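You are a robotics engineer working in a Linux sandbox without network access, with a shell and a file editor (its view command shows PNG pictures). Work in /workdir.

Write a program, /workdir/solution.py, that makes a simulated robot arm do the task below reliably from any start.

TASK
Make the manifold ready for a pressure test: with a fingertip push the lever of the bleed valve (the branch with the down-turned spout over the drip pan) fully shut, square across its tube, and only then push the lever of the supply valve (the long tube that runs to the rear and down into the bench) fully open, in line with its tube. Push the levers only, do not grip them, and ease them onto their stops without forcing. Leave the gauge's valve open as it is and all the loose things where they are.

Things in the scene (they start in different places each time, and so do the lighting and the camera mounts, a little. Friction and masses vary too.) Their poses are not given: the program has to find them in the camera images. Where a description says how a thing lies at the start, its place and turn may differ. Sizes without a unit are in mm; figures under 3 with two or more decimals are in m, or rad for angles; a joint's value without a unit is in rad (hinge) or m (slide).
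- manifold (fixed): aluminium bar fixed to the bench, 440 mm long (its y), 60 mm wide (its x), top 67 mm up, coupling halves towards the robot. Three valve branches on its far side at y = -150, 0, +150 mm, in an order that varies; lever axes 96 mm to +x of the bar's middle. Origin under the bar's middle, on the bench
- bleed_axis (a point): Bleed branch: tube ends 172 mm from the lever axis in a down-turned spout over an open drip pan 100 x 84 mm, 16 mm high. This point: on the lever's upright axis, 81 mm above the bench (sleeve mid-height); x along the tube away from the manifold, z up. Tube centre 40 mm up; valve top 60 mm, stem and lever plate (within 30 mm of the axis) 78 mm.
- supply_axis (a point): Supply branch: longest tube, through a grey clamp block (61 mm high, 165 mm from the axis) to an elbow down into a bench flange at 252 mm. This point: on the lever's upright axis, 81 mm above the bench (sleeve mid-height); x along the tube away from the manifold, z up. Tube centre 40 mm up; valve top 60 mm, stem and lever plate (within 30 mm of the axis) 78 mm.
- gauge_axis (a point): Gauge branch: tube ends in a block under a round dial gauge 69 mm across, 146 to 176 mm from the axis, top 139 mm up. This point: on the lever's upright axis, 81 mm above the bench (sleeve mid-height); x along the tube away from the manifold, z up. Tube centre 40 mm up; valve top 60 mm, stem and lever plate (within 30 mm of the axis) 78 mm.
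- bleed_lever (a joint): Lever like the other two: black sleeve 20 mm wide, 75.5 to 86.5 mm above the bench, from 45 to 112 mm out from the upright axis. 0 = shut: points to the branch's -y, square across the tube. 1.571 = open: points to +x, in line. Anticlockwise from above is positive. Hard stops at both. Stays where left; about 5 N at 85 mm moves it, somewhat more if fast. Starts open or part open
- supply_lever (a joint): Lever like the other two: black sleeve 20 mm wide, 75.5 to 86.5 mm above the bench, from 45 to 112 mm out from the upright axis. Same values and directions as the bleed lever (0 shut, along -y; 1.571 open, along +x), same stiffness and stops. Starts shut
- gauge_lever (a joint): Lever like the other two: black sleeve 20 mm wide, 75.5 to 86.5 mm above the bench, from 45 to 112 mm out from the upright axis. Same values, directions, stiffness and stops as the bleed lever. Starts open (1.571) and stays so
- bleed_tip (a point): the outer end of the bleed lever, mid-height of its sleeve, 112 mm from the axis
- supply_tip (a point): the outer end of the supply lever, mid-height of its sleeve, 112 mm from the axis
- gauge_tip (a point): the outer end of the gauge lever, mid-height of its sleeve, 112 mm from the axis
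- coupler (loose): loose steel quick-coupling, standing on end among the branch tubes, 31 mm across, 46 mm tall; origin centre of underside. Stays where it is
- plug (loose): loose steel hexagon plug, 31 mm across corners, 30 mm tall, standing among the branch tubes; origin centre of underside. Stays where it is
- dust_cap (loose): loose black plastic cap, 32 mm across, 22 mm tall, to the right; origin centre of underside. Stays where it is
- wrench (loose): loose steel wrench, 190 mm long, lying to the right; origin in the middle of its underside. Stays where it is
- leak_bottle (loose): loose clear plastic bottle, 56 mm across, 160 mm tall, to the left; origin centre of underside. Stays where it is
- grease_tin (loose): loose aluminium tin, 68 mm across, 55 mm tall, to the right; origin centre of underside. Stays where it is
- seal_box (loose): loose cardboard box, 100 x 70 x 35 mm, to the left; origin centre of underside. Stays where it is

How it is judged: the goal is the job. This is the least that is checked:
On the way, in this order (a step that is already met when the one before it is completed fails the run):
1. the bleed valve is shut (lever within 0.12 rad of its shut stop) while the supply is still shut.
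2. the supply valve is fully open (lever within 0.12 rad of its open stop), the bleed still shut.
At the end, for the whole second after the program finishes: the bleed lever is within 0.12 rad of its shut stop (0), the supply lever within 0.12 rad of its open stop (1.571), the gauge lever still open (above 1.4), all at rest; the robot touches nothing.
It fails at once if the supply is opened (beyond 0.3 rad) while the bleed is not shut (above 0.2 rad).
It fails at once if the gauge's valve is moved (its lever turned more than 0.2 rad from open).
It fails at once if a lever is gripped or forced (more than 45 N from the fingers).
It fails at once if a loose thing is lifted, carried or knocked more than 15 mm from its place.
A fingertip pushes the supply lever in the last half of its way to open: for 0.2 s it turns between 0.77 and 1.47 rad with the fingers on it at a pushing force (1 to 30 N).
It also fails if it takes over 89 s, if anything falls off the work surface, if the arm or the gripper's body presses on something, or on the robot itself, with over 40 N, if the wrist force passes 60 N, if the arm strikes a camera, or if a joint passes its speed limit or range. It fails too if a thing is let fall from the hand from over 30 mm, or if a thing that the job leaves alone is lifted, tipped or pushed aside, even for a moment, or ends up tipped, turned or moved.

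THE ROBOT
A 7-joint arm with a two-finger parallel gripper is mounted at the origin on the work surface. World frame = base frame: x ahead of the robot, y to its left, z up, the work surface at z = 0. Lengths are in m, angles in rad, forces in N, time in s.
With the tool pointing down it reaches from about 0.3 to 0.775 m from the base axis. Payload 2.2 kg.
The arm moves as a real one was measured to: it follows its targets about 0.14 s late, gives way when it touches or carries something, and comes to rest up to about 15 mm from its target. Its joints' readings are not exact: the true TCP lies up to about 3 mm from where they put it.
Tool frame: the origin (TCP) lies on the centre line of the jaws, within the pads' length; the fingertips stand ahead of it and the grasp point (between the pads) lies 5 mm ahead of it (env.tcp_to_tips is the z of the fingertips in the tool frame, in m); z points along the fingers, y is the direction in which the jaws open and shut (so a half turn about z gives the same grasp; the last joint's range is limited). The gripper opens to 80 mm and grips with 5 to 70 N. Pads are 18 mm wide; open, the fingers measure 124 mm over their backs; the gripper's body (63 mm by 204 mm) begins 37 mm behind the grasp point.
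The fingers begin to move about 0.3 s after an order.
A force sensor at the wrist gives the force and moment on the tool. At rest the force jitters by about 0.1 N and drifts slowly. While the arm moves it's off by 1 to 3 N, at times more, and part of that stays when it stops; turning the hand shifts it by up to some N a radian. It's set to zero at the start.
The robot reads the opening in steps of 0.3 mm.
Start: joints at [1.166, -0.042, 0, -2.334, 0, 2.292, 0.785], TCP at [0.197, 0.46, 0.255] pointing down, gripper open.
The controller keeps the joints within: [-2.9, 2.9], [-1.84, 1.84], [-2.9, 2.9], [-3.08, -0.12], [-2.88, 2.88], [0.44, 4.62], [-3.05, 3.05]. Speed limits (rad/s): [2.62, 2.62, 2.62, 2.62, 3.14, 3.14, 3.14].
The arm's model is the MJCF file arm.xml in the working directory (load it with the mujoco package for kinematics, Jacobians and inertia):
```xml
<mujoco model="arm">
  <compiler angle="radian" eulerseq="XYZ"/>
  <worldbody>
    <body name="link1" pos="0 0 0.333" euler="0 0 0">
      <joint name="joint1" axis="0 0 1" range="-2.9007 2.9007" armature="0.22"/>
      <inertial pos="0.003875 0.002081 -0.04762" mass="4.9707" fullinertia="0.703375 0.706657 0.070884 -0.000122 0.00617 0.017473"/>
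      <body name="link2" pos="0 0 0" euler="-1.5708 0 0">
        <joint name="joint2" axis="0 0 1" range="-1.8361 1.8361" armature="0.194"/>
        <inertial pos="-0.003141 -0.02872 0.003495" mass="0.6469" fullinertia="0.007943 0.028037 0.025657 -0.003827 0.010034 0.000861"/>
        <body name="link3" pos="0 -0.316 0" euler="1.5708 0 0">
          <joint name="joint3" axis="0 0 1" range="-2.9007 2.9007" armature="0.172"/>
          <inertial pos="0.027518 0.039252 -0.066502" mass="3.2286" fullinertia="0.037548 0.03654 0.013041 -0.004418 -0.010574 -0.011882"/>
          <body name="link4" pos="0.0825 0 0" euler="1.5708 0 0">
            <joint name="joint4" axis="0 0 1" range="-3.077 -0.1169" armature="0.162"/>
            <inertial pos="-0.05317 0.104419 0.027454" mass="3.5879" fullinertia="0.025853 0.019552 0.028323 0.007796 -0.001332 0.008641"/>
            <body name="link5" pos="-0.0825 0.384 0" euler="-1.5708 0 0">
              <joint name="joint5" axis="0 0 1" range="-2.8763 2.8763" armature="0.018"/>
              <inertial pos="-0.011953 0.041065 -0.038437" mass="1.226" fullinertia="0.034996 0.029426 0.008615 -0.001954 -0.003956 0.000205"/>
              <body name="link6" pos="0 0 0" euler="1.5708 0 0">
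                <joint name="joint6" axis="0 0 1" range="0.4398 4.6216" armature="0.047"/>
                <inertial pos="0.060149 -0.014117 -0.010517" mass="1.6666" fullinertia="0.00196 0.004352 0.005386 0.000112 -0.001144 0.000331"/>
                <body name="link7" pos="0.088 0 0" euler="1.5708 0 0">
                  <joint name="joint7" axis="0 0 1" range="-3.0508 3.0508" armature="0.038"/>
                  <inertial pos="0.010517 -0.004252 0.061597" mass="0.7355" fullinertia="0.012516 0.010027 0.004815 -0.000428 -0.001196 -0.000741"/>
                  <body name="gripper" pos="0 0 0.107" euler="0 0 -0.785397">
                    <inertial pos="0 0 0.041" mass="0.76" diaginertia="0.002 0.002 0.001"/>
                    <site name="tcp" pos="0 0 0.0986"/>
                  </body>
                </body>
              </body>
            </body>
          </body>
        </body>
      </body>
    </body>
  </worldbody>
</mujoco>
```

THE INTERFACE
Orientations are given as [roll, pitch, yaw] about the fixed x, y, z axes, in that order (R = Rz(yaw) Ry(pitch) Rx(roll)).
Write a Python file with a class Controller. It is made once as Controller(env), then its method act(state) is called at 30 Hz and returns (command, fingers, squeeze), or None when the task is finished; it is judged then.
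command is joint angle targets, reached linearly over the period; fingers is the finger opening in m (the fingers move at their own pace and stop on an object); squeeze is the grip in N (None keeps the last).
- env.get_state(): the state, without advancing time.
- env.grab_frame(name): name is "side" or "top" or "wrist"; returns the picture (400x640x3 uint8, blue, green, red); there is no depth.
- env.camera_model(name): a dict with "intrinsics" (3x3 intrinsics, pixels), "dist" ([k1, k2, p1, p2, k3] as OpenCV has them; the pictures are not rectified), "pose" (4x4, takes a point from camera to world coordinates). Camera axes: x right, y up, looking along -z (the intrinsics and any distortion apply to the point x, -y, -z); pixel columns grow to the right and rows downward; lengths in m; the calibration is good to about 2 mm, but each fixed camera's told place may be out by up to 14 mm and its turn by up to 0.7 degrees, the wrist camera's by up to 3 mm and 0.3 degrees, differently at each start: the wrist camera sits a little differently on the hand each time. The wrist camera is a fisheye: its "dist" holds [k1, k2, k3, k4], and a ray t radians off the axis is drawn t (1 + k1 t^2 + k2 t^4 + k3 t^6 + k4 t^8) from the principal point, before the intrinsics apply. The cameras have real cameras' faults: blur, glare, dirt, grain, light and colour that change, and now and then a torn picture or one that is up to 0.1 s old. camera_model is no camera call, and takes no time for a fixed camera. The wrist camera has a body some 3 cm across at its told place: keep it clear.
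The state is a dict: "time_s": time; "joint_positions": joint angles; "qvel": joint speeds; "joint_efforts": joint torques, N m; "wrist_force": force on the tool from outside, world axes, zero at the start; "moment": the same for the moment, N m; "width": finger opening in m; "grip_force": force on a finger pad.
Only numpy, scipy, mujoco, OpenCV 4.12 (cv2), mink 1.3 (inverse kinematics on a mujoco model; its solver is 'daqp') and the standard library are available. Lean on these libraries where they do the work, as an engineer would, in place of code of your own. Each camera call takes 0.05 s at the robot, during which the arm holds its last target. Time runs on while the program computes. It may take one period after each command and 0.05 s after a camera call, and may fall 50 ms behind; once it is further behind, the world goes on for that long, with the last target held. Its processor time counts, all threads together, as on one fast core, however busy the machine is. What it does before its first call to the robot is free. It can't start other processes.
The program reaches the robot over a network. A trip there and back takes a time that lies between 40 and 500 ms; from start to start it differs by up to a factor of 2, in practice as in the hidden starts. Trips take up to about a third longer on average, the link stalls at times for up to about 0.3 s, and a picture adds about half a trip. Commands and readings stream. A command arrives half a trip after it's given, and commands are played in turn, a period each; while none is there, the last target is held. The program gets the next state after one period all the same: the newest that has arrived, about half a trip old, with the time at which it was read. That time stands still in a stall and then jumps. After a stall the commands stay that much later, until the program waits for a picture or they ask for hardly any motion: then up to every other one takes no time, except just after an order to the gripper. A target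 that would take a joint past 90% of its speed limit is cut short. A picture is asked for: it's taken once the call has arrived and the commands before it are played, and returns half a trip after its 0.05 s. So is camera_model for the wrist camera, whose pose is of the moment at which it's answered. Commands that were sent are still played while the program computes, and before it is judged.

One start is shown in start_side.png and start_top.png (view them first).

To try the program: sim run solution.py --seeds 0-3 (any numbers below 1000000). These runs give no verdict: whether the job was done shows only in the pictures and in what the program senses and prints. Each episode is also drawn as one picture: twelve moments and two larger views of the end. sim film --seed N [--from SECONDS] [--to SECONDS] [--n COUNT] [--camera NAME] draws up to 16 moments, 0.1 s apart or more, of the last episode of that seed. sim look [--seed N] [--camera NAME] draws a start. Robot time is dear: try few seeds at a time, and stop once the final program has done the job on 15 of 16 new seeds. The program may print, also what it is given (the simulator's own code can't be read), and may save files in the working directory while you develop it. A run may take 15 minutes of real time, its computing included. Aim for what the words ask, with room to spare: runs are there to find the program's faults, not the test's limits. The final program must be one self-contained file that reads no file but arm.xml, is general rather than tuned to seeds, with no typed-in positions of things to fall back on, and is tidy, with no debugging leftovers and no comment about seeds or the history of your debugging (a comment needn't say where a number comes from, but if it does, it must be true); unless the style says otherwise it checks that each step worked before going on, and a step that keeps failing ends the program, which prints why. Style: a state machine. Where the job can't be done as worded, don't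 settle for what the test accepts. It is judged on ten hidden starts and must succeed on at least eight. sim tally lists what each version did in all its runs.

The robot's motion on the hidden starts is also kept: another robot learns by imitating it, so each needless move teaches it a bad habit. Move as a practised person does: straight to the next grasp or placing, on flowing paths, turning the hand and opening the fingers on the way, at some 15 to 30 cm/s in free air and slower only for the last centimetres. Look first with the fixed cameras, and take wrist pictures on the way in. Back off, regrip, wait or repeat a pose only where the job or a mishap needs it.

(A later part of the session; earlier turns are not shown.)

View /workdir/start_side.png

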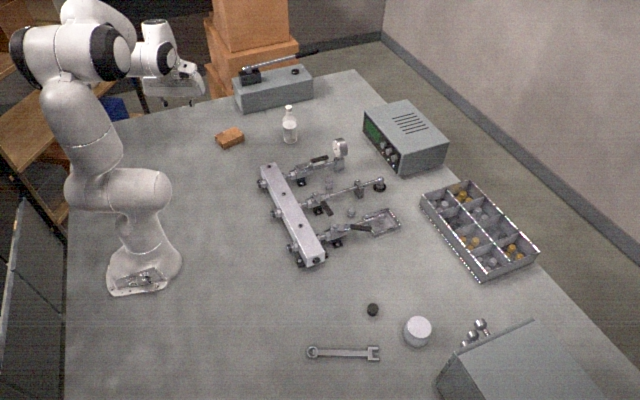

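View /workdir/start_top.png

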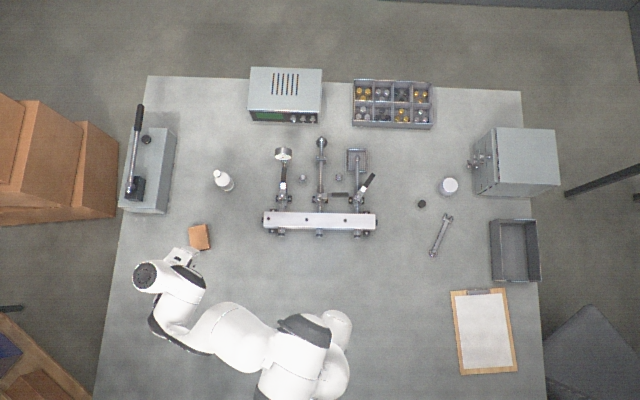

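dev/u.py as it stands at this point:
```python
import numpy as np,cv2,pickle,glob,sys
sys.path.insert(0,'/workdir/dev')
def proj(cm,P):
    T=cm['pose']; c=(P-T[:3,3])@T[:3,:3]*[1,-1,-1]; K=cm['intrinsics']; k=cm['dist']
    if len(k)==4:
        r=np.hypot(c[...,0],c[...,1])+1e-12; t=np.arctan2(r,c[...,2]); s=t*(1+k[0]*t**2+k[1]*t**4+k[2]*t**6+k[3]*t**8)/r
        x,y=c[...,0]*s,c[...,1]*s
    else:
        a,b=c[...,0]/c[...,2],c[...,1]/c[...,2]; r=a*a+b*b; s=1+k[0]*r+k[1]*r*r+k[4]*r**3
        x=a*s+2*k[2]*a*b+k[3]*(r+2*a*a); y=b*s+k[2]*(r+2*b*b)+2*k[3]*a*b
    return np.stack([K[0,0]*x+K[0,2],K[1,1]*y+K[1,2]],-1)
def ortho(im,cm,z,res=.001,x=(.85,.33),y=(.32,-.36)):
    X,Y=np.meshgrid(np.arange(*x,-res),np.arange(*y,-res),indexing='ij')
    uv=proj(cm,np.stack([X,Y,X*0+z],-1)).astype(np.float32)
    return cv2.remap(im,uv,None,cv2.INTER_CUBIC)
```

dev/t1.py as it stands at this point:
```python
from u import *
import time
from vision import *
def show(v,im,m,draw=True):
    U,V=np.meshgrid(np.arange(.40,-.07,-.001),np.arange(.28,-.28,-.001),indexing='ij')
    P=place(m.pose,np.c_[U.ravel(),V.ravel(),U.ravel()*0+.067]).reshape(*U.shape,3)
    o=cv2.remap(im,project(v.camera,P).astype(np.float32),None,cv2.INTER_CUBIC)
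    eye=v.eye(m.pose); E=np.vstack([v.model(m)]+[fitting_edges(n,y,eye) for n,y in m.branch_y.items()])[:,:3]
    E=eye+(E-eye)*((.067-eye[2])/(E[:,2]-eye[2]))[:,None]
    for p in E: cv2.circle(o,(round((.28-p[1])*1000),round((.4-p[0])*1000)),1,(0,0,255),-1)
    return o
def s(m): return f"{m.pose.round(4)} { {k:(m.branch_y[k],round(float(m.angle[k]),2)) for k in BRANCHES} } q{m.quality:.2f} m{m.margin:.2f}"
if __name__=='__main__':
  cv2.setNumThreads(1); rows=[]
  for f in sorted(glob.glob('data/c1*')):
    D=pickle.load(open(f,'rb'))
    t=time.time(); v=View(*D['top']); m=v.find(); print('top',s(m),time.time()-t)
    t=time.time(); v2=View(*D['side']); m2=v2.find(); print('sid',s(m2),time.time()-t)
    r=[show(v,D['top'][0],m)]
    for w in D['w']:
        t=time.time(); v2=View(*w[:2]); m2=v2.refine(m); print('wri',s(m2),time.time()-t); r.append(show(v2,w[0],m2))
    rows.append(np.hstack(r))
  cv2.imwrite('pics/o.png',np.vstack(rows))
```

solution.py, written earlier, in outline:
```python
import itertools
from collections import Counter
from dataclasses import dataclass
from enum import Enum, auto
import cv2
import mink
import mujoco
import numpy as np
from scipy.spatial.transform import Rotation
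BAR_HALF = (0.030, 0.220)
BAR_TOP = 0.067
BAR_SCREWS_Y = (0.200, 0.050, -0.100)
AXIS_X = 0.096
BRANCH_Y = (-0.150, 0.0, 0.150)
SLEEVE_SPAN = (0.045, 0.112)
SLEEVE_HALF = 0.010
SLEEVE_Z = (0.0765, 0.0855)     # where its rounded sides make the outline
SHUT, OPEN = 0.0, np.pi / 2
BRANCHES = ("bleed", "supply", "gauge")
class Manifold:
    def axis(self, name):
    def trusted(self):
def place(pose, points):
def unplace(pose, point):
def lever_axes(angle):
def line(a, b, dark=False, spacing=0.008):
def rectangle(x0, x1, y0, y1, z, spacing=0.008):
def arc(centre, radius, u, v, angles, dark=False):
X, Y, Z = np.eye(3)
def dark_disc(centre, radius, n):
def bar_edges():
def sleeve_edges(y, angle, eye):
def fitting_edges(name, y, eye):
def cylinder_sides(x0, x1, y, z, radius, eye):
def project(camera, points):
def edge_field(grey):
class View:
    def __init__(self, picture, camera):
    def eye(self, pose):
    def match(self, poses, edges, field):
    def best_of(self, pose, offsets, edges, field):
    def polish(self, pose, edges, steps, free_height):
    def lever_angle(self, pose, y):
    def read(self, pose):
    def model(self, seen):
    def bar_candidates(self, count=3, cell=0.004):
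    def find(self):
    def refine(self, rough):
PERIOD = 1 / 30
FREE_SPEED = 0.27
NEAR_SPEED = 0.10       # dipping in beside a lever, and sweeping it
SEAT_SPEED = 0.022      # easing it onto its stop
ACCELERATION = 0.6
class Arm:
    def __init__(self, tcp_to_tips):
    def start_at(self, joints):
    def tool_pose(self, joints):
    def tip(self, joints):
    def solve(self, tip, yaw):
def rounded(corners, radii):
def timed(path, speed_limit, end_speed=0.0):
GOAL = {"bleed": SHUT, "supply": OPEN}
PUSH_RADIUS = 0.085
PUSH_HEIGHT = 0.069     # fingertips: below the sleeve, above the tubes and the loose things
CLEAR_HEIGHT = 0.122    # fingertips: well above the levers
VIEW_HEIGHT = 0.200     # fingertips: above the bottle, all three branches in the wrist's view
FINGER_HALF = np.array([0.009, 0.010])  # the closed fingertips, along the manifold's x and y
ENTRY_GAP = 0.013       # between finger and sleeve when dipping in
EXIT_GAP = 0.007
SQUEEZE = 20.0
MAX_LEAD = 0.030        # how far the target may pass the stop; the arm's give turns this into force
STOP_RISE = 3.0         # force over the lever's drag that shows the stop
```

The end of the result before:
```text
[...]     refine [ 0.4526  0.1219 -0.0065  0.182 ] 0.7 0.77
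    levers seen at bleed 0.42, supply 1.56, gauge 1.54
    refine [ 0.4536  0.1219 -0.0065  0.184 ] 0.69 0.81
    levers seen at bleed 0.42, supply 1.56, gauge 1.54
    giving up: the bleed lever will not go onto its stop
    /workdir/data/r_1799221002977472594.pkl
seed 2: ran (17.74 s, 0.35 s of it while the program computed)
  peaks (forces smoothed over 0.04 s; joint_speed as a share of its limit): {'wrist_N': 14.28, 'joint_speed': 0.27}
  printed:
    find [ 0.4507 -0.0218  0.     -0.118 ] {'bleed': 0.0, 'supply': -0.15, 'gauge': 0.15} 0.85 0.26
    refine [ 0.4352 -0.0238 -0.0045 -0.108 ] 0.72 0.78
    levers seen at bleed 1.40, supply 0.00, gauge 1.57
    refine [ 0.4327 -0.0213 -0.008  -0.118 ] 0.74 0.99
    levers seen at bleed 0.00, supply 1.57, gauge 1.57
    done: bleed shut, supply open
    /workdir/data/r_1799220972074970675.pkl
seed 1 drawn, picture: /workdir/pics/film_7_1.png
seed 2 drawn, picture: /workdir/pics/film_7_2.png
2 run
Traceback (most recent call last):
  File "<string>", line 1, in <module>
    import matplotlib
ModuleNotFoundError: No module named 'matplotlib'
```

View /workdir/pics/film_7_1.png

```bash
cd /workdir; cat > dev/lg.py <<'E'
from u import *
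sys.path.insert(0,'.')
from solution import *
np.set_printoptions(suppress=True,linewidth=200)
D=pickle.load(open(sys.argv[1],'rb'))
for i,l in enumerate(D['log'][:int(sys.argv[3]) if len(sys.argv)>3 else None]):
    if i%int(sys.argv[2]) or l['stroke'] is None: continue
    k=l['stroke']; ax=k['axis']*[1,1,0]
    c=unplace(l['pose'],l['cmd'])-ax; t=unplace(l['pose'],l['tip'])-ax
    f=Rotation.from_euler('z',-l['pose'][3]).apply(l['rest']-l['st']['wrist_force'])
    print(i,f"{l['st']['time_s']:.2f}",l['lever'][0],(c*1e3).round(0),(t*1e3).round(1),f.round(1),f"past {(t+ax-k['stop'])@k['onto_stop']*1e3:.1f}",l['T'][:2,2].round(3),l['st']['width'].__round__(4))
E
python dev/lg.py data/r_1799220972074970675.pkl 3
cat > dev/pp.py <<'E'
from t1 import *
R=[]
for f in sys.argv[1:]:
    D=pickle.load(open(f,'rb'))
    for p,c,m in D['pics'][1:3]:
        v=View(p,c); R.append(np.hstack([np.pad(p,((0,70),(0,0),(0,0))),show(v,p,Manifold(**m))]))
cv2.imwrite('pics/o.png',np.vstack(R))
E
python dev/pp.py data/r_1799221002977472594.pkl data/r_1799220972074970675.pkl
```

View /workdir/pics/o.png

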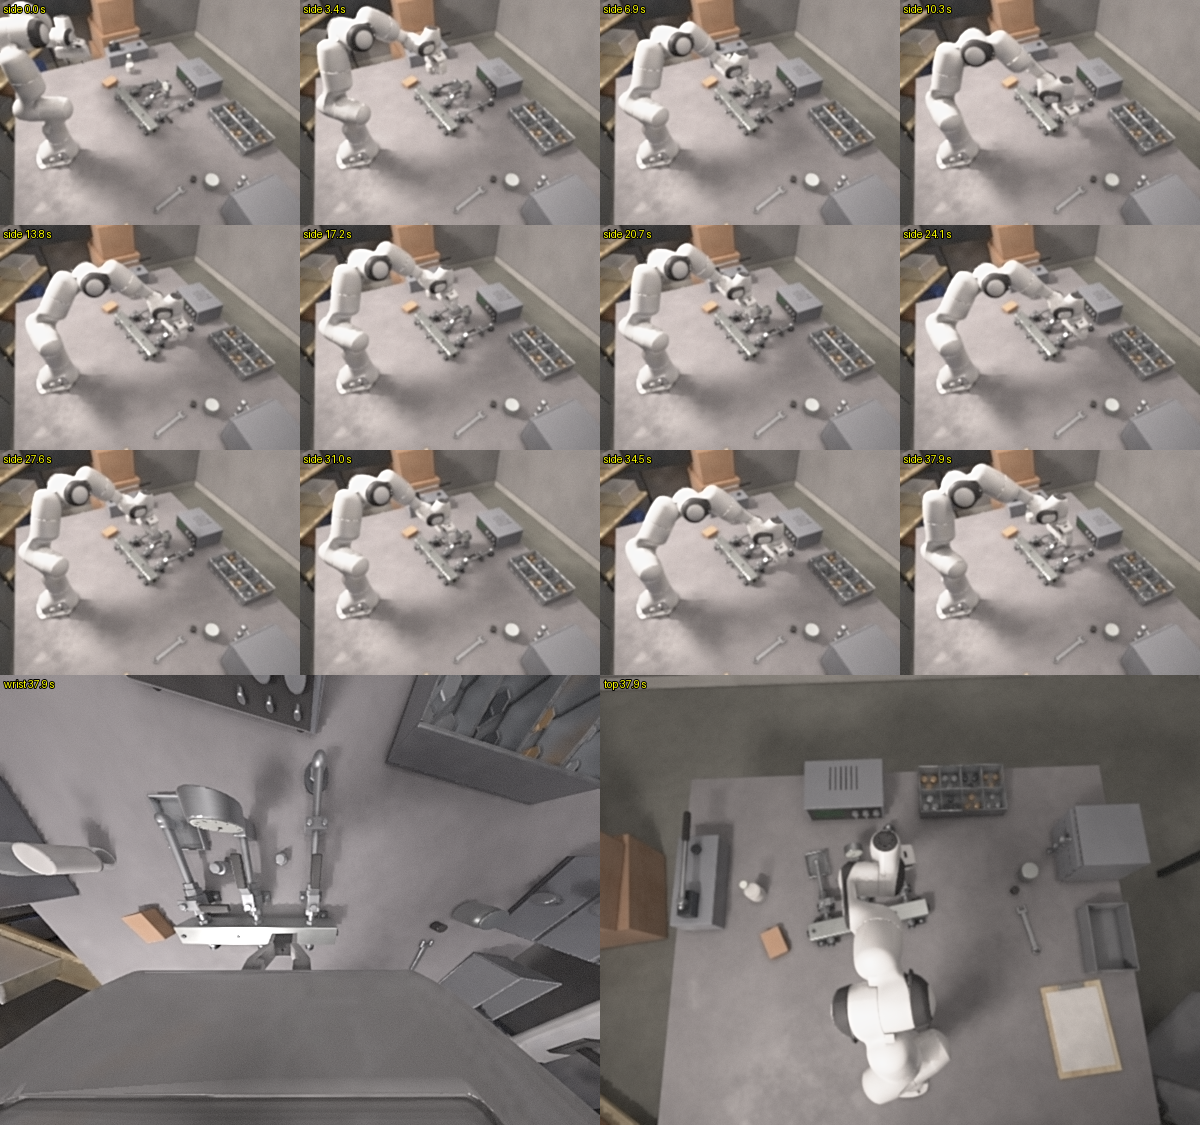

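```text
90 3.91 b [ 31.   3. 204.] [ 14.1  10.1 206.5] [-0.  -0.5 -1. ] past 4.9 [ 0.011 -0.005] 0.0006
93 4.58 b [ 33.   3. 200.] [ 26.1   2.2 203. ] [-0.2 -0.6 -0.4] past -7.1 [ 0.005 -0.015] 0.0006
96 4.67 b [ 39.   5. 192.] [ 26.1   2.2 203. ] [-0.1 -0.1 -0.3] past -7.1 [ 0.005 -0.015] 0.0006
99 4.73 b [ 49.   7. 178.] [ 26.1   2.2 203. ] [-0.2 -0.4 -0.5] past -7.1 [ 0.005 -0.015] 0.0006
102 4.90 b [ 62.  11. 160.] [ 26.1   2.3 203. ] [-0.  -0.1 -0. ] past -7.1 [ 0.005 -0.015] 0.0006
105 4.99 b [ 76.  15. 139.] [ 26.3   3.  202.6] [ 0.5 -0.   0.5] past -7.3 [ 0.005 -0.012] 0.0006
108 5.08 b [ 85.  17. 118.] [ 26.6   3.7 201.7] [ 0.2 -0.2  0.2] past -7.6 [ 0.004 -0.012] 0.0006
111 5.19 b [ 89.  18. 100.] [ 28.    5.4 199.1] [0.4 0.1 0.3] past -9.0 [ 0.002 -0.008] 0.0006
114 5.30 b [89. 18. 88.] [ 32.7   8.  192.8] [ 1.3 -0.3  0.3] past -13.7 [ 0.001 -0.002] 0.0006
117 5.40 b [89. 18. 78.] [ 41.4  11.  181.8] [ 1.4 -1.3 -0.9] past -22.4 [0.004 0.001] 0.0006
120 5.50 b [89. 16. 71.] [ 53.3  14.5 165.2] [ 2.3  0.3 -0.3] past -34.3 [ 0.005 -0.001] 0.0006
123 5.60 b [88.  9. 69.] [ 65.4  17.5 143.7] [ 0.4 -1.9 -1.2] past -46.4 [ 0.003 -0.006] 0.0006
126 5.69 b [87. -1. 69.] [ 73.5  19.1 121.6] [-1.3 -0.9  1.1] past -54.5 [-0.002 -0.012] 0.0006
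129 5.81 b [ 87. -11.  69.] [78.9 19.2 96.3] [-0.5 -0.4  2.5] past -59.9 [-0.008 -0.018] 0.0006
132 5.87 b [ 85. -21.  69.] [80.1 18.8 86.6] [0.4 2.  1.1] past -61.1 [-0.011 -0.021] 0.0006
135 5.97 b [ 82. -30.  69.] [81.2 17.9 74.7] [ 1.1 -0.8  0.9] past -62.2 [-0.013 -0.022] 0.0006
138 6.01 b [ 78. -39.  69.] [81.4 17.2 71.5] [ 0.4 -0.4  1.1] past -62.4 [-0.013 -0.023] 0.0006
141 6.11 b [ 73. -48.  69.] [81.5 13.4 67. ] [ 0.9 -3.4 -1. ] past -62.5 [-0.014 -0.023] 0.0006
144 6.29 b [ 67. -56.  69.] [81.9  9.  66.8] [ 4.8 -7.3 -4. ] past -62.9 [-0.012 -0.013] 0.0006
147 6.38 b [ 60. -63.  69.] [82.1  4.2 66.8] [ 4.6 -8.4 -2.2] past -63.1 [-0.012 -0.011] 0.0006
150 6.48 b [ 53. -69.  69.] [82.5 -3.3 66.8] [ 3.1 -9.1 -3. ] past -63.5 [-0.011 -0.009] 0.0006
153 6.60 b [ 45. -75.  69.] [ 82.4 -13.6  66.5] [ 2.7 -7.1 -2.7] past -63.4 [-0.012 -0.007] 0.0006
156 6.71 b [ 36. -79.  69.] [ 81.  -23.3  66.2] [-0.2 -8.5 -1.9] past -62.0 [-0.012 -0.005] 0.0006
159 6.81 b [ 27. -83.  69.] [ 78.5 -32.2  66. ] [-1.5 -8.5 -3.9] past -59.5 [-0.01  -0.005] 0.0006
162 6.88 b [ 20. -85.  69.] [ 75.7 -38.6  65.8] [-1.4 -7.4 -3.6] past -56.7 [-0.008 -0.005] 0.0006
165 6.98 b [ 18. -85.  69.] [ 70.8 -46.7  65.7] [-1.9 -6.7 -3.1] past -51.8 [-0.006 -0.007] 0.0006
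168 7.08 b [ 16. -85.  69.] [ 65.5 -53.3  65.6] [-2.2 -7.  -1.7] past -46.5 [-0.004 -0.008] 0.0006
171 7.15 b [ 14. -85.  69.] [ 60.5 -58.2  65.5] [-3.5 -6.7 -2.8] past -41.5 [-0.002 -0.01 ] 0.0006
174 7.30 b [ 12. -85.  69.] [ 49.4 -66.5  65.3] [-3.8 -5.7 -2.3] past -30.4 [-0.    -0.012] 0.0006
177 7.40 b [  9. -85.  69.] [ 41.9 -70.7  65.2] [-2.9 -5.2 -1. ] past -22.9 [ 0.001 -0.013] 0.0006
180 7.51 b [  7. -85.  69.] [ 35.5 -73.4  65.2] [-3.9 -4.4 -0. ] past -16.5 [ 0.    -0.013] 0.0006
183 7.61 b [  5. -85.  69.] [ 31.7 -74.7  65.2] [-4.  -4.1 -1.6] past -12.7 [-0.    -0.013] 0.0006
186 7.71 b [  3. -85.  69.] [ 29.2 -75.4  65.2] [-3.5 -3.8 -0.2] past -10.2 [-0.    -0.013] 0.0006
189 7.80 b [  1. -85.  69.] [ 27.4 -75.9  65.2] [-3.3 -4.  -0.8] past -8.4 [ 0.    -0.013] 0.0006
192 7.88 b [ -2. -85.  69.] [ 25.8 -76.4  65.1] [-3.5 -3.1 -0.8] past -6.8 [ 0.    -0.013] 0.0006
195 7.98 b [ -4. -85.  69.] [ 23.9 -76.9  65.1] [-3.8 -3.7 -1.2] past -4.9 [ 0.001 -0.013] 0.0006
198 8.10 b [ -4. -85.  69.] [ 21.6 -77.3  65.1] [-4.5 -3.5 -1.7] past -2.6 [ 0.001 -0.013] 0.0006
201 8.20 b [ -4. -85.  69.] [ 20.9 -77.6  65.2] [-7.6 -5.2  1.2] past -1.9 [ 0.004 -0.014] 0.0006
204 8.24 b [ -4. -85.  69.] [ 20.9 -77.6  65.1] [-6.6 -5.1  0.4] past -1.9 [ 0.006 -0.015] 0.0006
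207 8.34 b [ -4. -85.  69.] [ 20.9 -77.6  65.2] [-7.9 -5.   1.1] past -1.9 [ 0.009 -0.016] 0.0006
210 8.45 b [ -4. -85.  69.] [ 21.  -77.6  65.2] [-10.1  -4.7   2. ] past -2.0 [ 0.012 -0.017] 0.0006
213 8.61 b [ -4. -85.  69.] [ 21.  -77.7  65.3] [-10.3  -4.5   2.6] past -2.0 [ 0.016 -0.019] 0.0006
216 8.69 s [-3. 65. 69.] [21.1 72.3 65.3] [-9.9 -4.5  2.4] past 92.3 [ 0.017 -0.019] 0.0006
219 8.81 s [ 4. 65. 69.] [21.1 72.3 65.3] [-10.4  -4.4   2.2] past 92.3 [ 0.017 -0.019] 0.0006
222 8.91 s [14. 65. 69.] [21.1 72.3 65.3] [-10.1  -4.8   2.4] past 92.3 [ 0.017 -0.019] 0.0006
225 8.99 s [22. 65. 70.] [21.1 72.3 65.3] [-10.   -4.8   2.3] past 92.3 [ 0.017 -0.019] 0.0006
228 9.08 s [26. 65. 77.] [21.1 72.3 65.3] [-10.3  -4.9   2.5] past 92.3 [ 0.017 -0.019] 0.0006
231 9.19 s [26. 65. 86.] [21.1 72.3 65.3] [-10.1  -4.6   2.4] past 92.3 [ 0.017 -0.019] 0.0006
234 9.28 s [26. 64. 98.] [21.3 72.4 65.4] [-6.5 -3.5  3.1] past 92.4 [ 0.017 -0.019] 0.0006
237 9.38 s [ 24.  59. 110.] [21.4 72.4 65.8] [-1.9 -0.8  2. ] past 92.4 [ 0.014 -0.017] 0.0006
240 9.48 s [ 20.  51. 118.] [21.7 71.3 67.2] [ 0.9 -0.5  0.8] past 91.3 [ 0.007 -0.013] 0.0006
243 9.60 s [ 15.  37. 122.] [24.2 67.9 70.9] [-0.3  0.9  1.1] past 87.9 [ 0.002 -0.01 ] 0.0006
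246 9.62 s [  8.  18. 122.] [24.6 67.3 71.7] [0.5 0.3 1. ] past 87.3 [ 0.002 -0.01 ] 0.0006
249 9.81 s [ -2.  -6. 122.] [28.1 61.2 87.6] [-0.4  0.4  1.6] past 81.2 [ 0.    -0.007] 0.0006
252 9.89 s [-11. -31. 122.] [28.5 57.6 97.5] [0.1 0.3 0.5] past 77.6 [ 0.001 -0.006] 0.0006
255 9.99 s [-19. -52. 122.] [ 28.8  52.1 107.8] [ 0.7 -1.3 -1.3] past 72.1 [ 0.004 -0.004] 0.0006
258 10.03 s [-25. -67. 120.] [ 28.5  48.7 111.1] [ 0.4 -1.8 -1.2] past 68.7 [ 0.005 -0.004] 0.0006
261 10.20 s [-29. -77. 113.] [ 20.9  25.7 116.6] [ 0.5  0.2 -0.4] past 45.7 [ 0.004 -0.01 ] 0.0006
264 10.28 s [-31. -83. 102.] [ 14.1  10.1 116. ] [-0.3  0.   0.2] past 30.1 [-0.002 -0.012] 0.0006
267 10.37 s [-32. -85.  89.] [  4.4 -12.9 114.9] [ 0.3  0.7 -0.1] past 7.1 [-0.009 -0.014] 0.0006
270 10.47 s [-32. -85.  79.] [ -6.3 -39.  114.3] [1.3 0.5 0.5] past -19.0 [-0.014 -0.015] 0.0006
273 10.60 s [-30. -85.  72.] [-18.2 -66.8 113.6] [0.5 0.8 0.2] past -46.8 [-0.018 -0.014] 0.0006
276 10.70 s [-23. -85.  69.] [-25.1 -79.6 111.8] [-0.1 -0.6 -0.2] past -59.6 [-0.019 -0.014] 0.0006
279 10.78 s [-14. -86.  69.] [-28.9 -84.3 108.4] [ 0.7  0.9 -0.6] past -64.3 [-0.015 -0.01 ] 0.0006
282 10.91 s [ -4. -87.  69.] [-31.9 -85.   98.6] [ 0.5  0.8 -0.9] past -65.0 [-0.01  -0.006] 0.0006
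285 11.00 s [  6. -87.  69.] [-32.5 -83.7  89.2] [0.1 0.2 0.2] past -63.7 [-0.009 -0.005] 0.0006
288 11.10 s [ 16. -86.  69.] [-33.1 -81.9  78.8] [ 1.9 -0.1  0.5] past -61.9 [-0.012 -0.006] 0.0006
291 11.21 s [ 26. -83.  69.] [-31.4 -80.1  71.4] [0.9 0.  0.3] past -60.1 [-0.016 -0.007] 0.0006
294 11.30 s [ 35. -80.  69.] [-24.7 -80.5  69.9] [ 1.2 -0.2  0.2] past -60.5 [-0.012 -0.01 ] 0.0006
297 11.40 s [ 44. -75.  69.] [-15.1 -81.5  70.7] [5.6 1.8 0.4] past -61.5 [-0.007 -0.012] 0.0006
300 11.51 s [ 52. -70.  69.] [-10.1 -81.9  70.6] [ 7.2 -0.5  0.3] past -61.9 [-0.015 -0.003] 0.0006
303 11.61 s [ 60. -64.  69.] [ -4.5 -81.8  70.6] [ 8.3 -0.2 -0.1] past -61.8 [-0.018  0.002] 0.0006
306 11.70 s [ 67. -56.  69.] [  2.2 -81.2  70.5] [ 8.5  0.4 -1.2] past -61.2 [-0.019  0.004] 0.0006
309 11.74 s [ 73. -49.  69.] [  5.6 -80.6  70.5] [ 8.5  0.2 -1.9] past -60.6 [-0.019  0.005] 0.0006
312 11.84 s [ 78. -40.  69.] [ 14.4 -78.4  70.4] [ 8.2  2.1 -1.7] past -58.4 [-0.018  0.005] 0.0006
315 11.99 s [ 82. -31.  69.] [ 27.4 -72.6  70.3] [ 9.4  1.6 -3.1] past -52.6 [-0.016  0.009] 0.0006
318 12.07 s [ 84. -23.  69.] [ 33.4 -68.7  70.2] [ 9.2  1.  -2.4] past -48.7 [-0.016  0.012] 0.0006
321 12.20 s [ 85. -20.  69.] [ 42.5 -61.   70. ] [ 9.7  2.3 -3. ] past -41.0 [-0.016  0.018] 0.0006
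324 12.31 s [ 85. -18.  69.] [ 49.2 -55.1  69.9] [ 8.2  3.5 -1.6] past -35.1 [-0.015  0.018] 0.0006
327 12.41 s [ 85. -16.  69.] [ 55.7 -49.8  69.7] [ 8.3  3.9 -2.2] past -29.8 [-0.012  0.015] 0.0006
330 12.50 s [ 85. -13.  69.] [ 61.2 -43.9  69.5] [ 6.6  6.3 -1.4] past -23.9 [-0.01   0.012] 0.0006
333 12.60 s [ 85. -11.  69.] [ 66.2 -37.1  69.4] [ 6.9  5.8 -1.2] past -17.1 [-0.007  0.009] 0.0006
336 12.63 s [85. -9. 69.] [ 67.6 -35.   69.4] [ 6.1  5.9 -2.1] past -15.0 [-0.007  0.008] 0.0006
339 12.73 s [85. -7. 69.] [ 70.4 -30.2  69.3] [ 4.5  4.8 -1.5] past -10.2 [-0.006  0.007] 0.0006
342 12.88 s [85. -5. 69.] [ 72.1 -26.6  69.3] [ 5.3  4.4 -1.5] past -6.6 [-0.005  0.006] 0.0006
345 12.97 s [85. -2. 69.] [ 72.4 -25.1  69.3] [ 5.2  5.1 -1. ] past -5.1 [-0.005  0.006] 0.0006
348 13.11 s [85. -0. 69.] [ 72.5 -24.9  69.3] [ 5.4  7.  -1.9] past -4.9 [-0.006  0.005] 0.0006
351 13.13 s [85.  2. 69.] [ 72.5 -24.9  69.3] [ 5.9  6.9 -1.9] past -4.9 [-0.006  0.005] 0.0006
354 13.23 s [85.  3. 69.] [ 72.5 -24.8  69.3] [ 6.4  7.9 -2. ] past -4.8 [-0.006  0.005] 0.0006
357 13.41 s [85.  3. 69.] [ 72.4 -24.8  69.3] [ 6.8  9.6 -2.3] past -4.8 [-0.007  0.003] 0.0006
360 13.50 s [85.  3. 69.] [ 72.4 -24.7  69.3] [ 7.1 10.6 -2.9] past -4.7 [-0.007  0.003] 0.0006
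363 13.60 s [85.  3. 69.] [ 72.4 -24.7  69.3] [ 7.7 11.6 -2.5] past -4.7 [-0.008  0.002] 0.0006
366 13.62 s [85.  3. 69.] [ 72.4 -24.7  69.4] [ 7.5 11.7 -2.3] past -4.7 [-0.008  0.001] 0.0006
369 13.72 s [85.  3. 69.] [ 72.4 -24.7  69.4] [ 7.6 12.1 -1.5] past -4.7 [-0.008  0.   ] 0.0006
372 13.91 s [85.  3. 69.] [ 72.4 -24.7  69.4] [ 7.6 12.  -1.6] past -4.7 [-0.009 -0.001] 0.0006
375 14.01 s [85. -2. 69.] [ 72.4 -24.7  69.4] [ 7.5 12.1 -1.5] past -4.7 [-0.009 -0.001] 0.0006
378 14.11 s [ 85. -11.  69.] [ 72.4 -24.7  69.4] [ 7.2 11.8 -1.6] past -4.7 [-0.009 -0.001] 0.0006
381 14.20 s [ 85. -21.  69.] [ 72.4 -24.7  69.4] [ 7.4 12.1 -1.4] past -4.7 [-0.009 -0.001] 0.0006
384 14.30 s [ 85. -26.  74.] [ 72.4 -24.7  69.4] [ 6.9 11.  -1.7] past -4.7 [-0.009 -0.001] 0.0006
387 14.37 s [ 85. -27.  83.] [ 72.4 -24.8  69.4] [ 6.5  9.4 -1.2] past -4.8 [-0.009 -0.001] 0.0006
390 14.42 s [ 85. -27.  93.] [ 72.4 -24.9  69.4] [ 5.7  7.8 -1.2] past -4.9 [-0.009 -0.001] 0.0006
393 14.57 s [ 83. -25. 108.] [ 72.3 -25.1  69.5] [ 4.6  4.9 -0.9] past -5.1 [-0.009 -0.001] 0.0006
396 14.68 s [ 78. -19. 125.] [ 73.2 -25.3  69.8] [1.9 1.9 0.7] past -5.3 [-0.008 -0.002] 0.0006
399 14.79 s [ 68. -10. 140.] [ 77.  -25.3  72.5] [1.2 0.4 0.1] past -5.3 [-0.002 -0.004] 0.0006
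402 14.90 s [ 55.   4. 155.] [ 81.7 -25.2  77.1] [ 0.1 -0.3  0.4] past -5.2 [ 0.003 -0.003] 0.0006
405 14.99 s [ 41.  18. 171.] [ 84.6 -26.2  82.7] [0.9 0.5 0.8] past -6.2 [ 0.004 -0.001] 0.0006
408 15.07 s [ 30.  30. 184.] [ 85.7 -26.8  91. ] [0.5 0.8 1. ] past -6.8 [ 0.004 -0.   ] 0.0006
411 15.16 s [ 21.  38. 193.] [ 86.4 -25.5 103.3] [ 0.4 -0.2  0.9] past -5.5 [0.004 0.   ] 0.0006
414 15.31 s [ 17.  43. 198.] [ 83.1 -15.6 129.9] [ 0.2  1.  -1.2] past 4.4 [ 0.007 -0.004] 0.0006
417 15.40 s [ 15.  45. 200.] [ 75.3  -4.  145.9] [-0.1  0.7 -0.6] past 16.0 [ 0.006 -0.009] 0.0006
```

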